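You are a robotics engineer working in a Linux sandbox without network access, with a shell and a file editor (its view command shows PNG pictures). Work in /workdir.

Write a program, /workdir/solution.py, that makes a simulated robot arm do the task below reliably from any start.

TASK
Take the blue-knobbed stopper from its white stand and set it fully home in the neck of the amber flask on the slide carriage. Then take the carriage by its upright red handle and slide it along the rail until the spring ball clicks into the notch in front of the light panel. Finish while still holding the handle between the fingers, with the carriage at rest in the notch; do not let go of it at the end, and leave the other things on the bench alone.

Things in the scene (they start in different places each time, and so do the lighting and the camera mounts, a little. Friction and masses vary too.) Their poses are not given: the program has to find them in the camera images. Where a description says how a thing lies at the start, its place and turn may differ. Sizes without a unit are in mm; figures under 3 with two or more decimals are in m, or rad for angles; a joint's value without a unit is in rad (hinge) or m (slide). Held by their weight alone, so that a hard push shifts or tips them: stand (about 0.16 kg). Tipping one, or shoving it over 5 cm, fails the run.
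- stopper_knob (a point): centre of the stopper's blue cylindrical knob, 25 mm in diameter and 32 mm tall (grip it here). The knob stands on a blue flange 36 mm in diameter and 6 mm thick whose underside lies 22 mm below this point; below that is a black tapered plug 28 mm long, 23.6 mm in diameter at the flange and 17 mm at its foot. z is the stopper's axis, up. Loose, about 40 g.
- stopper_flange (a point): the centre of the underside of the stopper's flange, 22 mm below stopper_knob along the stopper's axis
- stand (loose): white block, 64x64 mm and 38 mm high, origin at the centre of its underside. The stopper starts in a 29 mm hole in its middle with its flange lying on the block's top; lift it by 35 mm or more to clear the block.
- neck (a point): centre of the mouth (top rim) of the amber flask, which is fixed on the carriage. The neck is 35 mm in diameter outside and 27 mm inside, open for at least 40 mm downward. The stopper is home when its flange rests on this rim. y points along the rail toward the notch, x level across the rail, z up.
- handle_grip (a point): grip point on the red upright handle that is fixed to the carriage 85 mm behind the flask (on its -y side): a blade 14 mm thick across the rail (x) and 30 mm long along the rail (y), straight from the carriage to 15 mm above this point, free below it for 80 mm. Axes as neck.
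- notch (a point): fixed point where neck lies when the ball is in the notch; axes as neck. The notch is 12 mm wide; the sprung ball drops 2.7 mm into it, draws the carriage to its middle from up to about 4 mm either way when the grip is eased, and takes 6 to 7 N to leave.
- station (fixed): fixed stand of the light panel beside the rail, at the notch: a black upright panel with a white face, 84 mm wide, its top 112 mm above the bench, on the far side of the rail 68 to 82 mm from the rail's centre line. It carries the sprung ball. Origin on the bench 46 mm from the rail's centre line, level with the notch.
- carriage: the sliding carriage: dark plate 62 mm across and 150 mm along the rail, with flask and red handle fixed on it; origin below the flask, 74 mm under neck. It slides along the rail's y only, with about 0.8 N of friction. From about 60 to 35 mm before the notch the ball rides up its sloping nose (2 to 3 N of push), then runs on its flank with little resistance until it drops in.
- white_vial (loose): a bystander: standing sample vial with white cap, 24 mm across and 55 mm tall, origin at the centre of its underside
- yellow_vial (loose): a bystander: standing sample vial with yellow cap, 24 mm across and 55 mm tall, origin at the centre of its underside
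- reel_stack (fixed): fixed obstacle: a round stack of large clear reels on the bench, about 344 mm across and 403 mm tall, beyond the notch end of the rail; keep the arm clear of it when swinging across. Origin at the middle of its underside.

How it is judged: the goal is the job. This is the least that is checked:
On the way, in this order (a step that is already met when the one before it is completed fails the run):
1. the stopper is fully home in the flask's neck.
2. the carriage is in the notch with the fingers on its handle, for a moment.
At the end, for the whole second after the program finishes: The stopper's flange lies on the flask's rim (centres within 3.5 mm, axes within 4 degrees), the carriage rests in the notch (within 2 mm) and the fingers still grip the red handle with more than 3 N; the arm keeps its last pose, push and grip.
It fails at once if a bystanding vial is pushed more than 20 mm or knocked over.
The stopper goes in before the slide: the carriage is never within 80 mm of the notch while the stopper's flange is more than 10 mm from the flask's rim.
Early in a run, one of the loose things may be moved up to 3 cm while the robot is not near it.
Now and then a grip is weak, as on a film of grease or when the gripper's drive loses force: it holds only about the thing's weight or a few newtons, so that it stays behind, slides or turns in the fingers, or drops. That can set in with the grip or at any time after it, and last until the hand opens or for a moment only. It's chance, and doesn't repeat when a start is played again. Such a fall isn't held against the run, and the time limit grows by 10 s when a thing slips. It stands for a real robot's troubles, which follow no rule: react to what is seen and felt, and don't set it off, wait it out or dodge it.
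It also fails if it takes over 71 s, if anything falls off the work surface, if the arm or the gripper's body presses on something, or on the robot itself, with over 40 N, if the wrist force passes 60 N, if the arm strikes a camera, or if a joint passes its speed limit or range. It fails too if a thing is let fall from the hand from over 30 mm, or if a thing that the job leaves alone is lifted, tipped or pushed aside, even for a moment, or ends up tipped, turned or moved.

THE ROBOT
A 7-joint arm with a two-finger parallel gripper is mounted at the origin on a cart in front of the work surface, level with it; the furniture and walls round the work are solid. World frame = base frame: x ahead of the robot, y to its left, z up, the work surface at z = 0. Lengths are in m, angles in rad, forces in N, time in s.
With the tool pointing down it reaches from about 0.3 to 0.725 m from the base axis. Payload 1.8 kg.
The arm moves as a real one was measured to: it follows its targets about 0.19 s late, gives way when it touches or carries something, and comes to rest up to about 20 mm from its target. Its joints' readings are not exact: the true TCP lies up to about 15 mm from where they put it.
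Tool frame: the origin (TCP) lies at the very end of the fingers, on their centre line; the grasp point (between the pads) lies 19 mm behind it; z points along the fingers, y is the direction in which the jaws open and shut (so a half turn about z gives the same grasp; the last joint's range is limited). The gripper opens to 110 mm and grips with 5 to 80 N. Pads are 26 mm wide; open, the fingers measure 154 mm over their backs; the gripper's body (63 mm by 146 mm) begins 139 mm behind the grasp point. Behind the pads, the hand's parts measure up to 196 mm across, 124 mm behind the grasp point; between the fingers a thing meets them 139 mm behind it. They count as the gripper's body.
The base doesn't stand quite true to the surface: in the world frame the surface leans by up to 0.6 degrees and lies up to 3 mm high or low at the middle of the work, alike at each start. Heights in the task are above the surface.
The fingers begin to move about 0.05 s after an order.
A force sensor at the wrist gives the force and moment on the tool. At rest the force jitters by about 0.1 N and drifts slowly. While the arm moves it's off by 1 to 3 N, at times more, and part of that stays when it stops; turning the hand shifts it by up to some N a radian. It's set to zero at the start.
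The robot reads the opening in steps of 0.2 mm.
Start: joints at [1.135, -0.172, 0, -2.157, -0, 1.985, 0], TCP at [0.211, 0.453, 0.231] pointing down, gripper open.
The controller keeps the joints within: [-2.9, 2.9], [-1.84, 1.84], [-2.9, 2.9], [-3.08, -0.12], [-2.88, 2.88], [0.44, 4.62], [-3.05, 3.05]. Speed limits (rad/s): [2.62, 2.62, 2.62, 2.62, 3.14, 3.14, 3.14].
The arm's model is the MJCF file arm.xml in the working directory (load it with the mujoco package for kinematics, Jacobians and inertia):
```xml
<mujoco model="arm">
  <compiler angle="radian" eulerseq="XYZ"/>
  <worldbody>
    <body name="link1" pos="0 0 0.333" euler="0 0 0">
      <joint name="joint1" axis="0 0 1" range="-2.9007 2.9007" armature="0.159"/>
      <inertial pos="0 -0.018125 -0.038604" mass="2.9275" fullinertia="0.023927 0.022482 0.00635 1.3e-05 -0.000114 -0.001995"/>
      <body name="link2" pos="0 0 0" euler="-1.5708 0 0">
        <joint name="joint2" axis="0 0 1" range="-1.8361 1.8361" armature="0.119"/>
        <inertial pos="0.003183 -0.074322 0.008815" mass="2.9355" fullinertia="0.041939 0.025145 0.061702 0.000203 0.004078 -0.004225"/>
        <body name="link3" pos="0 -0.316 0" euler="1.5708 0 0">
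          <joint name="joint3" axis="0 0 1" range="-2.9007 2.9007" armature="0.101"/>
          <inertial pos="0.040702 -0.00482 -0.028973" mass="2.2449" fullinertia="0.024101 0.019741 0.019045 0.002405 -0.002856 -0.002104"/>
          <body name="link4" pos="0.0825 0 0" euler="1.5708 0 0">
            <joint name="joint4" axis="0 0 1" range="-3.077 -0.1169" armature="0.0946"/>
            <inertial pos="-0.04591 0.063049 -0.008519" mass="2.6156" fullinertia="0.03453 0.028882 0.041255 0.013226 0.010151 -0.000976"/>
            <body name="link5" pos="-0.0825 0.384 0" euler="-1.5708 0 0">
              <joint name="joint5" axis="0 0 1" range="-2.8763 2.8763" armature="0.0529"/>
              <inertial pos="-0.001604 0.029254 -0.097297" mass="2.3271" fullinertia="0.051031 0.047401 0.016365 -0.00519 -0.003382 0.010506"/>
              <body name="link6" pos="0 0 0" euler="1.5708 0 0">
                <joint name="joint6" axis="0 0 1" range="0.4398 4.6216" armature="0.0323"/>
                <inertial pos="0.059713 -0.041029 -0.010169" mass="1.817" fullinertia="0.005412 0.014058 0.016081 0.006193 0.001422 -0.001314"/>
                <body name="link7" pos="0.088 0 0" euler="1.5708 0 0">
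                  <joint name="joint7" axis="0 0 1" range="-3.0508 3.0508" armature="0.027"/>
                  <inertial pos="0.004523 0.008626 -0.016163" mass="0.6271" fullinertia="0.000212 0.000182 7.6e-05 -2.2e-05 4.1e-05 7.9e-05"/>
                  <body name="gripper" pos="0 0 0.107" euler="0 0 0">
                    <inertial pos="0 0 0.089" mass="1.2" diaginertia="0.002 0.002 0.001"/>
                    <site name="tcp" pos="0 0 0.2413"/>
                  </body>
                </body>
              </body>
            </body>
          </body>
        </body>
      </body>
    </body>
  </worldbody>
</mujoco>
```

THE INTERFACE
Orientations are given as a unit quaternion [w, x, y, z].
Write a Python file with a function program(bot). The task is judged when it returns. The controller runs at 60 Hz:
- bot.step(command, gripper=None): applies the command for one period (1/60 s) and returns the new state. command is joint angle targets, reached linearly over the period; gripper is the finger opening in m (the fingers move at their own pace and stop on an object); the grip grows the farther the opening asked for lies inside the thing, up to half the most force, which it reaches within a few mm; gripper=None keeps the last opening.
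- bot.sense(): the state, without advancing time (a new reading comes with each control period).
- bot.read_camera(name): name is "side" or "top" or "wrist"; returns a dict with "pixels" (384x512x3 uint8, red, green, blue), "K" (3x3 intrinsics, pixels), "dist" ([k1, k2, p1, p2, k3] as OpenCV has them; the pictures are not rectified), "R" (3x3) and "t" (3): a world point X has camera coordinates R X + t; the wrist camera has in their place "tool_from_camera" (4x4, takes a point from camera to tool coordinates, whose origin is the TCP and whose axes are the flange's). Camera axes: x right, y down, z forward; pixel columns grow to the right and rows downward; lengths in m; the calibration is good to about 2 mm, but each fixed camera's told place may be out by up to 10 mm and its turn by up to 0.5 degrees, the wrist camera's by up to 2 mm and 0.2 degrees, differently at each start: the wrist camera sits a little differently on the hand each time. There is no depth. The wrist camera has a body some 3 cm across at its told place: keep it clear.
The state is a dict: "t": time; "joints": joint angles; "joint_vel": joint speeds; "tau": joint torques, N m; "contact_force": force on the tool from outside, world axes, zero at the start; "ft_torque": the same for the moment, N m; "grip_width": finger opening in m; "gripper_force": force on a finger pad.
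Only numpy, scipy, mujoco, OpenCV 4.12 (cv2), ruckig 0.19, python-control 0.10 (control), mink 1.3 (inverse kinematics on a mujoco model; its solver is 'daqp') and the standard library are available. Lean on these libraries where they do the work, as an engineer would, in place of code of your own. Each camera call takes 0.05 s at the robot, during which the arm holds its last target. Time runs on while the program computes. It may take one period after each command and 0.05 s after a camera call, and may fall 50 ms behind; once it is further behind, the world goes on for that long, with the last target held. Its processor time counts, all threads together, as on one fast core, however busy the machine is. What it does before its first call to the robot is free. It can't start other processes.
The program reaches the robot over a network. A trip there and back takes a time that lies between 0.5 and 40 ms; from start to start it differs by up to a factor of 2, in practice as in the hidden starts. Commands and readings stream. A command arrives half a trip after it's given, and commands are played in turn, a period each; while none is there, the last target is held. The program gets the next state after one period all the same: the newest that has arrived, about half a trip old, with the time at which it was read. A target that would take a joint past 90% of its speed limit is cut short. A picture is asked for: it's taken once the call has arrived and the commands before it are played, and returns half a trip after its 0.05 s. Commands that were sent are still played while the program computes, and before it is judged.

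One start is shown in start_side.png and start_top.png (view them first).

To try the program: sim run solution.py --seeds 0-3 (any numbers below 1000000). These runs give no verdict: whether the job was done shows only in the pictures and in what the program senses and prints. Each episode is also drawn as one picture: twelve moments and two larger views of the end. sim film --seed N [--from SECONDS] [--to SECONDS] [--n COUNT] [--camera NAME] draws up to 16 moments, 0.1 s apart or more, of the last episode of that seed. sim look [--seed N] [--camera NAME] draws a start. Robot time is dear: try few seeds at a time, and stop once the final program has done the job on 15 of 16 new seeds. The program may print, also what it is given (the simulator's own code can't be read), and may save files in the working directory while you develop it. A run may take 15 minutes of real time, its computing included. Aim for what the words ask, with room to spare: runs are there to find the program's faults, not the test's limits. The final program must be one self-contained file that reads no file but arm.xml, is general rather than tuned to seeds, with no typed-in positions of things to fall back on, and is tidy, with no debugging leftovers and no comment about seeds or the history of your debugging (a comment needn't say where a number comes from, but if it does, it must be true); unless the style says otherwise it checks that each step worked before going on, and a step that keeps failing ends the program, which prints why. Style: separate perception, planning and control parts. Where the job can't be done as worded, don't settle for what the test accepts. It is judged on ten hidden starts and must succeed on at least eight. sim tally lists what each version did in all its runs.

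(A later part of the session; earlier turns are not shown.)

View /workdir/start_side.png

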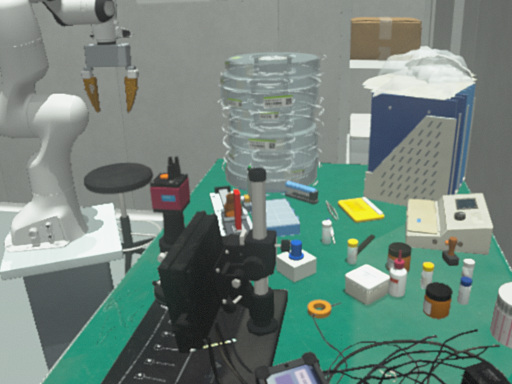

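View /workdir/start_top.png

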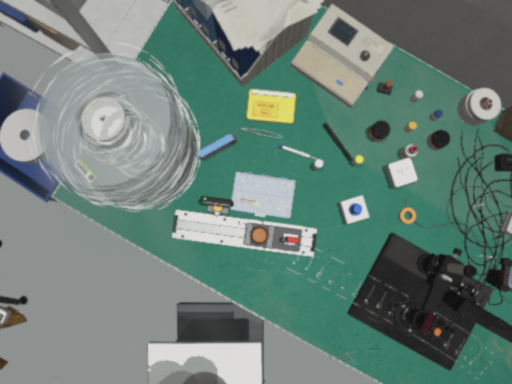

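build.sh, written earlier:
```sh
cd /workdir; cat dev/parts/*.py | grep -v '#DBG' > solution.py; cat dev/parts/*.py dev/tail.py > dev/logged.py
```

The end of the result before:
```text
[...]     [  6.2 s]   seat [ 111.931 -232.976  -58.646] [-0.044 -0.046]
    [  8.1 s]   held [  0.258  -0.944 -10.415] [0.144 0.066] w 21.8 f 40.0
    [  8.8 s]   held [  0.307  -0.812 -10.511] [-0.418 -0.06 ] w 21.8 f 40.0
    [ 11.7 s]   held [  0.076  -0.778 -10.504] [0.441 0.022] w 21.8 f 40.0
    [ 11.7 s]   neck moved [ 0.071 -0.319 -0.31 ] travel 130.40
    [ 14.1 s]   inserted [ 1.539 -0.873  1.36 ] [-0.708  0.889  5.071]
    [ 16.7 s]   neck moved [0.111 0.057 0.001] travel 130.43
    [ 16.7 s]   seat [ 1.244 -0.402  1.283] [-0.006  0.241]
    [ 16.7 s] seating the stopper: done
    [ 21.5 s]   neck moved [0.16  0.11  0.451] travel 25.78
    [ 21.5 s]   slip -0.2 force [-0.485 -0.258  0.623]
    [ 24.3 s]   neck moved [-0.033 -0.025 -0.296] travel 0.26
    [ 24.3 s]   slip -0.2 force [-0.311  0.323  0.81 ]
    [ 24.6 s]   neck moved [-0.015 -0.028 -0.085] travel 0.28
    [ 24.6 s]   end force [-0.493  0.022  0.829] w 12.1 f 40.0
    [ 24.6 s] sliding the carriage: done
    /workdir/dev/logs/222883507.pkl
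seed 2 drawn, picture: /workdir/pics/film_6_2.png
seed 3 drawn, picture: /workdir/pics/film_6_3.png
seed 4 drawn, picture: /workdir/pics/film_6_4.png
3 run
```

```bash
cd /workdir; cat > dev/trk.py <<'E'
import pickle,sys
exec(open('solution.py').read())
import matplotlib.pyplot as plt
k=Kinematics();fs=sys.argv[1:];f,ax=plt.subplots(2*len(fs),1,figsize=(20,5*len(fs)))
for i,f in enumerate(fs):
    log,pics=pickle.load(open(f,'rb'));R=pickle.load(open(f+'.ref','rb'));t=[l[2]['t'] for l in log]
    E=np.array([(k.tool_pose(b)-k.tool_pose(a))[:3,3]*1e3 for a,b,c in R]);ax[2*i].plot(t,E);ax[2*i].set_ylim(-6,6);ax[2*i].plot(t,[k.tool_pose(b)[2,3]*50-5 for a,b,c in R],'k');ax[2*i].grid()
    ax[2*i+1].plot(t,[l[2]['contact_force'] for l in log]);ax[2*i+1].grid()
plt.tight_layout();plt.savefig('dev/m.png',dpi=80)
E
python dev/trk.py dev/logs/222882951.pkl dev/logs/222881116.pkl dev/logs/222883507.pkl
```

View /workdir/dev/m.png

View /workdir/pics/film_6_4.png

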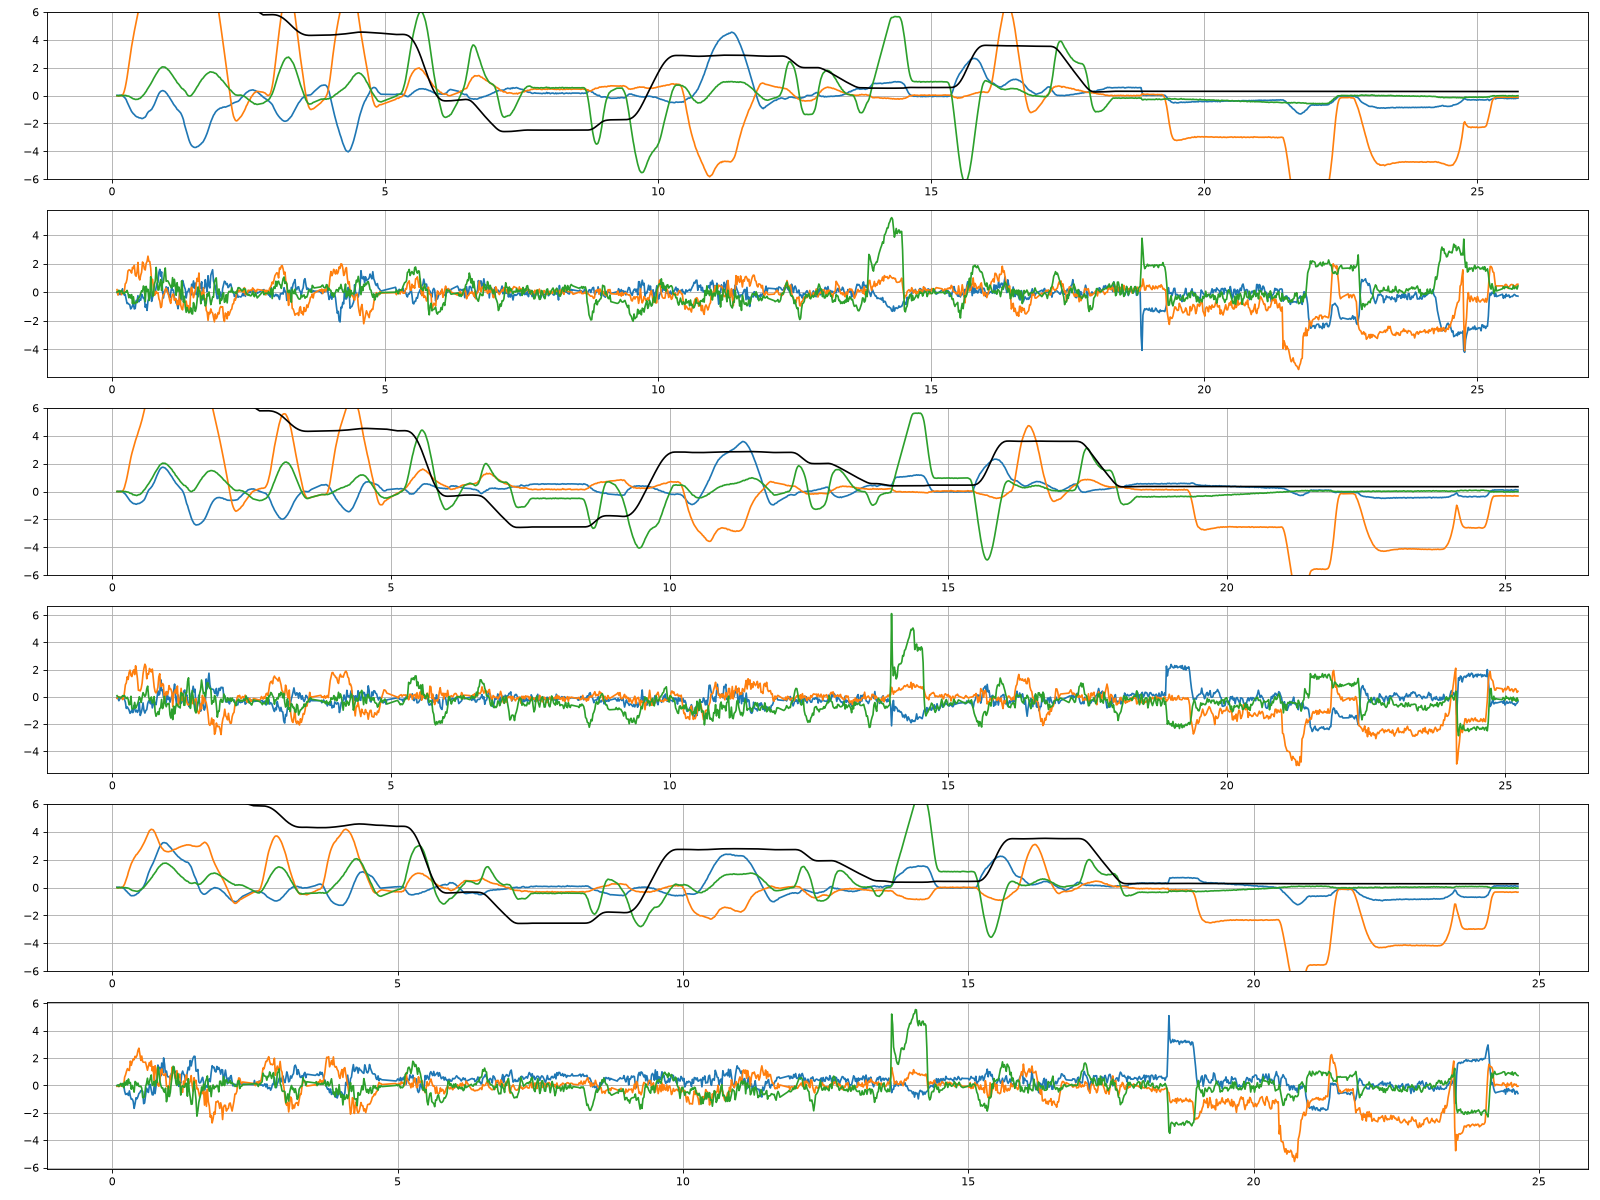

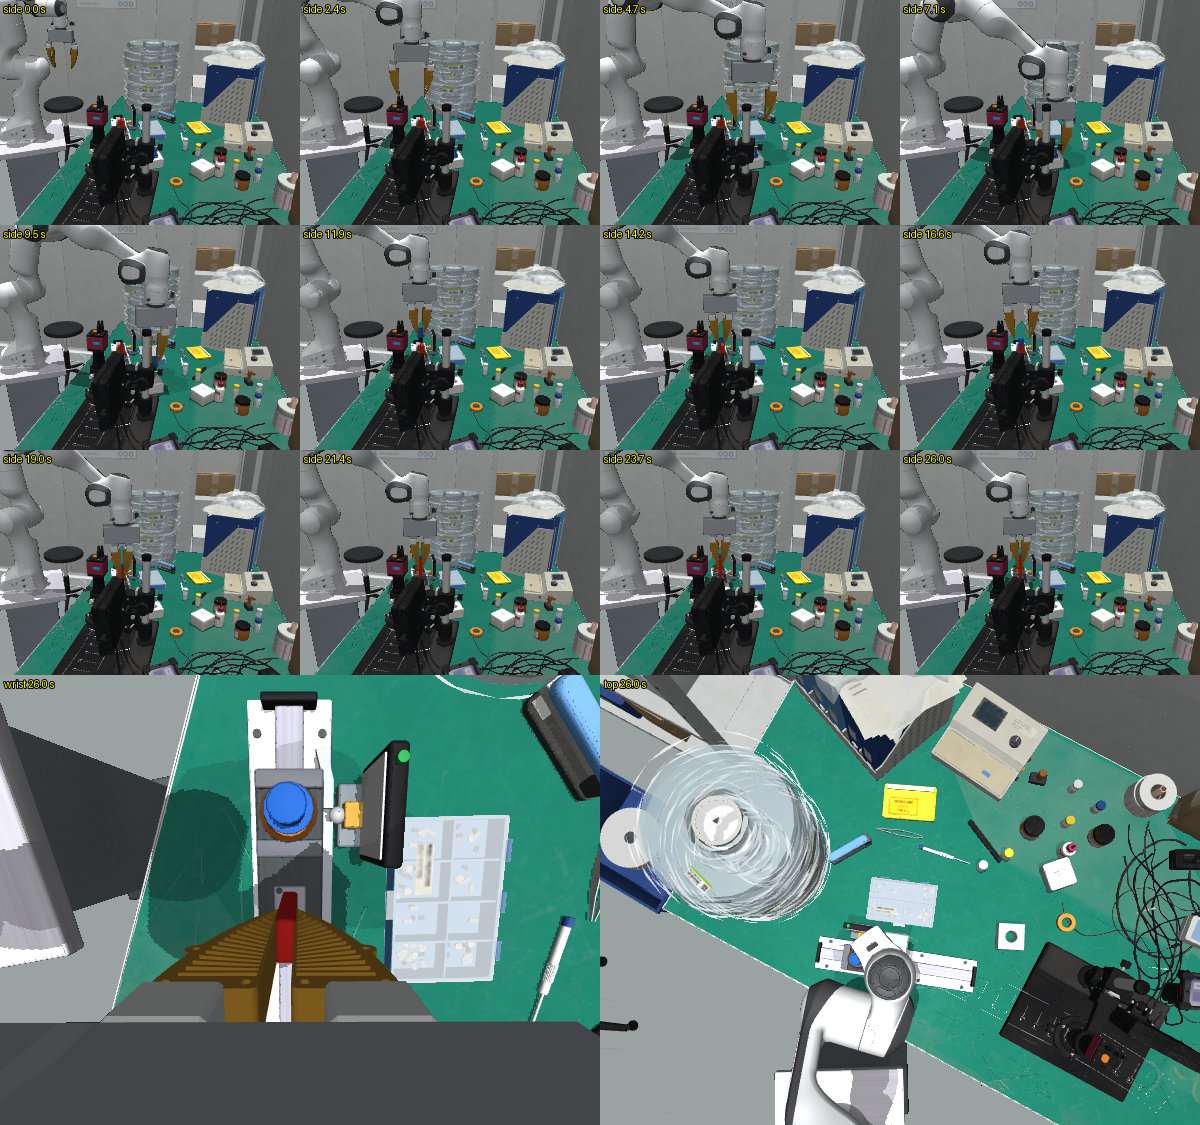

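```bash
cd /workdir; cat > dev/ed.py <<'E'
def sub(p,*pairs):
    p='/workdir/dev/parts/'+p;s=open(p).read()
    for a,b in pairs:
        assert a in s,a
        s=s.replace(a,b)
    open(p,'w').write(s)
E
python - <<'E'
import sys;sys.path.insert(0,'dev');from ed import sub
sub('3_control.py',("DELAY_TICKS = 6","DELAY_TICKS = 7"))
sub('4_arm.py',("SQUEEZE = 0.008 ","SQUEEZE = 0.011 "),('abs(self.state["grip_width"] - width) < 0.004','-0.006 < self.state["grip_width"] - width < 0.003'),("of this width.\"\"\"","of this width (the pads give a little).\"\"\""))
sub('5_task.py',("abs(flange[2]) < 0.003","abs(flange[2]) < 0.0045"))
E
sh dev/build.sh; sim run dev/logged.py --seeds 5-12 | grep -v " cal "
```

```text
seed 5: ran (27.01 s, 0.23 s of it while the program computed)
  peaks (forces smoothed over 0.04 s; joint_speed as a share of its limit): {'wrist_N': 5.82, 'joint_speed': 0.48}
  printed:
    [  0.0 s] finding the things: done
    [  4.9 s] surveying the slide: done
    [  6.3 s]   stopper [ 519.468 -426.868   60.019] prior z 59.5
    [  6.3 s]   seat [  94.534 -281.239  -58.663] [0.052 0.002]
    [  8.3 s]   held [ -0.549  -0.562 -10.087] [0.33  0.009] w 21.8 f 40.0
    [  9.0 s]   held [-0.71  -0.53  -9.379] [-0.227 -0.02 ] w 21.8 f 40.0
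    [ 12.1 s]   held [-0.848 -0.493 -9.673] [ 0.286 -0.092] w 21.8 f 40.0
    [ 12.1 s]   neck moved [ 0.049  0.183 -0.209] travel 164.10
    [ 14.4 s]   inserted [ 1.008 -0.34   0.031] [-0.55  -0.186  2.098]
    [ 16.9 s]   neck moved [ 0.124 -0.028  0.263] travel 164.12
    [ 16.9 s]   seat [ 1.067 -0.263  0.363] [-0.138  0.199]
    [ 16.9 s] seating the stopper: done
    [ 22.4 s]   neck moved [-0.031  0.171  0.071] travel 25.98
    [ 22.4 s]   slip 0.4 force [-0.671 -0.304  0.568]
    [ 25.2 s]   neck moved [-0.069  0.033 -0.218] travel -0.47
    [ 25.2 s]   slip 0.3 force [-0.353  0.421 -0.103]
    [ 25.5 s]   neck moved [ 0.023 -0.028 -0.036] travel -0.46
    [ 25.5 s]   end force [-0.452  0.29  -0.003] w 12.1 f 40.0
    [ 25.5 s] sliding the carriage: done
    /workdir/dev/logs/222994534.pkl
seed 6: ran (27.09 s, 0.38 s of it while the program computed)
  peaks (forces smoothed over 0.04 s; joint_speed as a share of its limit): {'wrist_N': 5.64, 'joint_speed': 0.47}
  printed:
    [  0.0 s] finding the things: done
    [  4.9 s] surveying the slide: done
    [  6.4 s]   stopper [ 493.073 -446.231   61.001] prior z 60.6
    [  6.4 s]   seat [  85.117 -279.79   -59.007] [-0.044 -0.078]
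    [  8.4 s]   held [ -0.172  -0.423 -10.199] [ 0.004 -0.019] w 21.6 f 40.0
    [  9.1 s]   held [-0.302 -0.272 -9.316] [-0.158  0.069] w 21.6 f 40.0
    [ 12.2 s]   held [ -0.234  -0.258 -10.689] [0.545 0.144] w 21.6 f 40.0
    [ 12.2 s]   neck moved [0.03  0.211 0.039] travel 152.61
    [ 14.6 s]   inserted [ 1.509 -0.448  0.947] [-1.686  1.045  4.959]
    [ 17.2 s]   neck moved [ 0.048 -0.108 -0.372] travel 152.78
    [ 17.2 s]   seat [ 1.186 -0.169  1.246] [-0.08   0.547]
    [ 17.2 s] seating the stopper: done
    [ 22.5 s]   neck moved [0.224 0.105 0.193] travel 24.73
    [ 22.5 s]   slip 0.3 force [-1.371  0.371  0.476]
    [ 25.1 s]   neck moved [-0.006  0.01  -0.352] travel -0.30
    [ 25.1 s]   slip 0.3 force [-0.901  1.117  0.4  ]
    [ 25.5 s]   neck moved [ 0.004  0.017 -0.031] travel -0.27
    [ 25.5 s]   end force [-1.152  0.699  0.587] w 12.1 f 40.0
    [ 25.5 s] sliding the carriage: done
    /workdir/dev/logs/222991592.pkl
seed 7: ran (27.19 s, 0.19 s of it while the program computed)
  peaks (forces smoothed over 0.04 s; joint_speed as a share of its limit): {'wrist_N': 5.41, 'joint_speed': 0.48}
  printed:
    [  0.0 s] finding the things: done
    [  4.9 s] surveying the slide: done
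    [  6.3 s]   stopper [ 516.964 -431.348   59.745] prior z 60.5
    [  6.3 s]   seat [ 113.714 -298.97   -60.279] [-0.117  0.048]
    [  8.3 s]   held [ -0.362  -1.478 -10.065] [-0.032  0.039] w 21.8 f 40.0
    [  8.9 s]   held [ -0.258  -1.363 -10.115] [-0.485 -0.165] w 21.8 f 40.0
    [ 12.2 s]   held [ -0.345  -1.393 -10.593] [ 0.117 -0.064] w 21.8 f 40.0
    [ 12.2 s]   neck moved [0.074 0.083 0.326] travel 158.83
    [ 14.7 s]   inserted [ 1.439 -0.501 -0.314] [-1.718  0.48   5.01 ]
    [ 17.3 s]   neck moved [ 0.056 -0.093  0.35 ] travel 158.91
    [ 17.3 s]   seat [ 1.14  -0.06  -0.433] [-0.067  0.253]
    [ 17.3 s] seating the stopper: done
    [ 22.7 s]   neck moved [ 0.201 -0.138 -0.498] travel 25.61
    [ 22.7 s]   slip 0.5 force [-0.496  0.119  0.071]
    [ 25.4 s]   neck moved [-0.05  -0.084 -0.271] travel -0.07
    [ 25.4 s]   slip 0.5 force [0.609 0.764 0.203]
    [ 25.8 s]   neck moved [-0.011  0.018  0.   ] travel -0.21
    [ 25.8 s]   end force [0.613 0.666 0.33 ] w 12.1 f 40.0
    [ 25.8 s] sliding the carriage: done
    /workdir/dev/logs/222998470.pkl
seed 8: ran (27.51 s, 0.47 s of it while the program computed)
  peaks (forces smoothed over 0.04 s; joint_speed as a share of its limit): {'wrist_N': 5.32, 'joint_speed': 0.49}
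  printed:
    [  0.0 s] finding the things: done
    [  5.0 s] surveying the slide: done
    [  6.4 s]   stopper [ 493.293 -455.028   61.276] prior z 60.8
    [  6.4 s]   seat [  79.128 -284.715  -59.084] [ 0.003 -0.048]
    [  8.4 s]   held [  0.21   -1.501 -10.119] [0.511 0.051] w 21.8 f 40.0
    [  9.1 s]   held [ 0.171 -1.386 -9.822] [-0.049  0.007] w 21.8 f 40.0
    [ 12.2 s]   held [  0.093  -1.472 -10.411] [0.702 0.111] w 21.8 f 40.0
    [ 12.2 s]   neck moved [0.18  0.394 0.203] travel 169.21
    [ 14.7 s]   inserted [ 1.107 -1.039  0.862] [-0.293  0.669  4.874]
    [ 17.3 s]   neck moved [-0.067 -0.344 -0.35 ] travel 169.55
    [ 17.3 s]   seat [ 0.972 -0.729  0.273] [-0.002  0.361]
    [ 17.3 s] seating the stopper: done
    [ 22.9 s]   neck moved [0.323 0.254 0.326] travel 26.05
    [ 22.9 s]   slip -0.3 force [ 0.209 -0.516  0.11 ]
    [ 25.6 s]   neck moved [ 0.002 -0.004 -0.109] travel 0.00
    [ 25.6 s]   slip -0.3 force [0.584 0.706 0.221]
    [ 26.0 s]   neck moved [ 0.004 -0.009 -0.008] travel 0.01
    [ 26.0 s]   end force [0.497 0.53  0.169] w 12.1 f 40.0
    [ 26.0 s] sliding the carriage: done
    /workdir/dev/logs/222991649.pkl
seed 9: ran (9.0 s, 0.62 s of it while the program computed)
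  peaks (forces smoothed over 0.04 s; joint_speed as a share of its limit): {'wrist_N': 1.94, 'joint_speed': 0.5}
  printed:
    [  0.0 s] finding the things: done
    [  3.5 s] surveying the slide: the views of the slide disagree
    [  7.4 s] surveying the slide: the views of the slide disagree
    Stopped: surveying the slide failed 2 times, the last because the views of the slide disagree
    /workdir/dev/logs/223014578.pkl
seed 10: ran (26.93 s, 0.37 s of it while the program computed)
  peaks (forces smoothed over 0.04 s; joint_speed as a share of its limit): {'wrist_N': 5.75, 'joint_speed': 0.47}
  printed:
    [  0.0 s] finding the things: done
    [  4.8 s] surveying the slide: done
    [  6.3 s]   stopper [ 539.668 -397.284   58.279] prior z 59.2
    [  6.3 s]   seat [ 125.635 -194.26   -60.52 ] [ 0.018 -0.123]
    [  8.3 s]   held [ -0.13   -2.363 -10.255] [0.166 0.027] w 21.2 f 25.0
    [  9.0 s]   held [-0.176 -2.396 -9.94 ] [-0.001  0.066] w 21.2 f 25.0
    [ 11.8 s]   held [ -0.234  -2.438 -10.406] [0.133 0.013] w 21.2 f 25.0
    [ 11.8 s]   neck moved [0.37  0.359 0.036] travel 140.46
    [ 14.6 s]   inserted [ 1.312 -0.345 -3.688] [-1.439  0.274  4.771]
    [ 17.3 s]   neck moved [-0.231 -0.378 -0.529] travel 140.67
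    [ 17.3 s]   seat [ 1.23   0.074 -0.491] [ 0.067 -0.281]
    [ 17.3 s] seating the stopper: done
    [ 22.4 s]   neck moved [0.567 0.262 0.879] travel 25.92
    [ 22.4 s]   slip -0.2 force [-1.741 -0.297  1.505]
    [ 25.1 s]   neck moved [-0.09   0.002 -0.106] travel -0.15
    [ 25.1 s]   slip -0.2 force [-0.189  0.483  0.522]
    [ 25.5 s]   neck moved [ 0.011 -0.006 -0.015] travel -0.13
    [ 25.5 s]   end force [-0.268  0.149  0.529] w 12.1 f 40.0
    [ 25.5 s] sliding the carriage: done
    /workdir/dev/logs/223072794.pkl
seed 11: ran (26.88 s, 0.31 s of it while the program computed)
  peaks (forces smoothed over 0.04 s; joint_speed as a share of its limit): {'wrist_N': 5.18, 'joint_speed': 0.48}
  printed:
    [  0.0 s] finding the things: done
    [  4.8 s] surveying the slide: done
    [  6.3 s]   stopper [ 498.574 -402.546   59.731] prior z 58.7
    [  6.3 s]   seat [ 134.52  -269.214  -58.511] [-0.003  0.072]
    [  8.2 s]   held [ -0.361  -0.2   -10.143] [ 0.109 -0.016] w 21.8 f 40.0
    [  8.9 s]   held [ -0.37   -0.265 -10.212] [ 0.325 -0.035] w 21.8 f 40.0
    [ 12.0 s]   held [ -0.273   0.108 -10.986] [ 1.279 -0.041] w 21.8 f 40.0
    [ 12.0 s]   neck moved [-0.029  0.129 -0.138] travel 154.24
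    [ 14.4 s]   inserted [ 1.478 -0.67   1.722] [-1.064  1.063  5.015]
    [ 17.0 s]   neck moved [ 0.22  -0.069  0.624] travel 154.27
    [ 17.0 s]   seat [ 1.013 -0.076  1.029] [-0.214  0.699]
    [ 17.0 s] seating the stopper: done
    [ 22.3 s]   neck moved [-0.381  0.058 -0.071] travel 25.14
    [ 22.3 s]   slip 0.3 force [ 1.971 -0.194 -1.768]
    [ 25.0 s]   neck moved [ 0.081  0.026 -0.087] travel -0.06
    [ 25.0 s]   slip 0.2 force [0.198 0.696 0.262]
    [ 25.4 s]   neck moved [0.014 0.025 0.011] travel -0.09
    [ 25.4 s]   end force [0.144 0.282 0.307] w 12.1 f 40.0
    [ 25.4 s] sliding the carriage: done
    /workdir/dev/logs/223063726.pkl
seed 12: ran (26.57 s, 0.23 s of it while the program computed)
  peaks (forces smoothed over 0.04 s; joint_speed as a share of its limit): {'wrist_N': 5.3, 'joint_speed': 0.49}
  printed:
    [  0.0 s] finding the things: done
    [  4.8 s] surveying the slide: done
    [  6.1 s]   stopper [ 471.948 -362.743   60.947] prior z 60.2
    [  6.1 s]   seat [  46.299 -231.806  -58.246] [-0.08  0.08]
    [  8.1 s]   held [ -0.386  -1.264 -10.461] [ 0.428 -0.026] w 21.8 f 40.0
    [  8.8 s]   held [ -0.319  -1.249 -10.284] [ 0.251 -0.18 ] w 21.8 f 40.0
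    [ 11.7 s]   held [ -0.402  -1.081 -11.241] [ 0.597 -0.145] w 21.8 f 40.0
    [ 11.7 s]   neck moved [-0.226  0.068  0.474] travel 155.66
    [ 14.0 s]   inserted [ 1.33  -0.271  1.366] [-1.631  0.783  5.039]
    [ 16.6 s]   neck moved [0.311 0.016 0.409] travel 155.64
    [ 16.6 s]   seat [ 0.897 -0.302  0.212] [-0.443  0.358]
    [ 16.6 s] seating the stopper: done
    [ 22.0 s]   neck moved [-0.329  0.031 -0.529] travel 26.20
    [ 22.0 s]   slip 0.2 force [-1.166  0.199  1.06 ]
    [ 24.8 s]   neck moved [-0.073 -0.071 -0.604] travel -0.22
    [ 24.8 s]   slip 0.3 force [-0.166  1.079  0.226]
    [ 25.2 s]   neck moved [ 0.014  0.004 -0.097] travel -0.21
    [ 25.2 s]   end force [-0.282  0.957  0.245] w 11.9 f 40.0
    [ 25.2 s] sliding the carriage: done
    /workdir/dev/logs/223071347.pkl
seed 5 drawn, picture: /workdir/pics/film_14_5.png
seed 6 drawn, picture: /workdir/pics/film_14_6.png
seed 7 drawn, picture: /workdir/pics/film_14_7.png
seed 8 drawn, picture: /workdir/pics/film_14_8.png
seed 9 drawn, picture: /workdir/pics/film_14_9.png
seed 10 drawn, picture: /workdir/pics/film_14_10.png
seed 11 drawn, picture: /workdir/pics/film_14_11.png
seed 12 drawn, picture: /workdir/pics/film_14_12.png
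8 run
```

```bash
cd /workdir; sed -i 's/for _,_,s in log/for _,_,s in log/' dev/show.py; python dev/show.py dev/logs/223072794.pkl; cp dev/m2.png dev/m3.png; cat > dev/ov.py <<'E'
import pickle,sys
exec(open('solution.py').read())
np.set_printoptions(precision=3,suppress=True,linewidth=170)
log,pics=pickle.load(open(sys.argv[1],'rb'));k=Kinematics();V=[View(c,s,k) for n,c,s in pics];s=spot_slide(V[1]);O=[];T=[]
for i in (1,2,3):
    o=trace_slide(V[i],s);O+=o;s,k.reading_offsets,mf=calibrate(O,s,k.reading_offsets);print(mf,[(x.shape.name,len(m),round(float(np.median(abs(m))),2)) for x,m in zip(O,slide_misfits(O,s))])
    im=cv2.resize(V[i].pixels[:320,120:380,::-1],None,fx=3,fy=3,interpolation=0)
    for x in o:
        for p in x.rays*V[i].K[0,0]+V[i].K[:2,2]: cv2.circle(im,tuple(((p-[120,0]+.5)*3).astype(int)),1,(255,0,255),-1)
    T.append(im)
cv2.imwrite('dev/m.png',np.hstack(T))
E
python dev/ov.py dev/logs/223014578.pkl
```

View /workdir/dev/m.png

View /workdir/dev/m3.png

```text
Traceback (most recent call last):
  File "/workdir/dev/ov.py", line 6, in <module>
    o=trace_slide(V[i],s);O+=o;s,k.reading_offsets,mf=calibrate(O,s,k.reading_offsets);print(mf,[(x.shape.name,len(m),round(float(np.median(abs(m))),2)) for x,m in zip(O,slide_misfits(O,s))])
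  File "<string>", line 359, in trace_slide
AttributeError: 'NoneType' object has no attribute 'neck'
```

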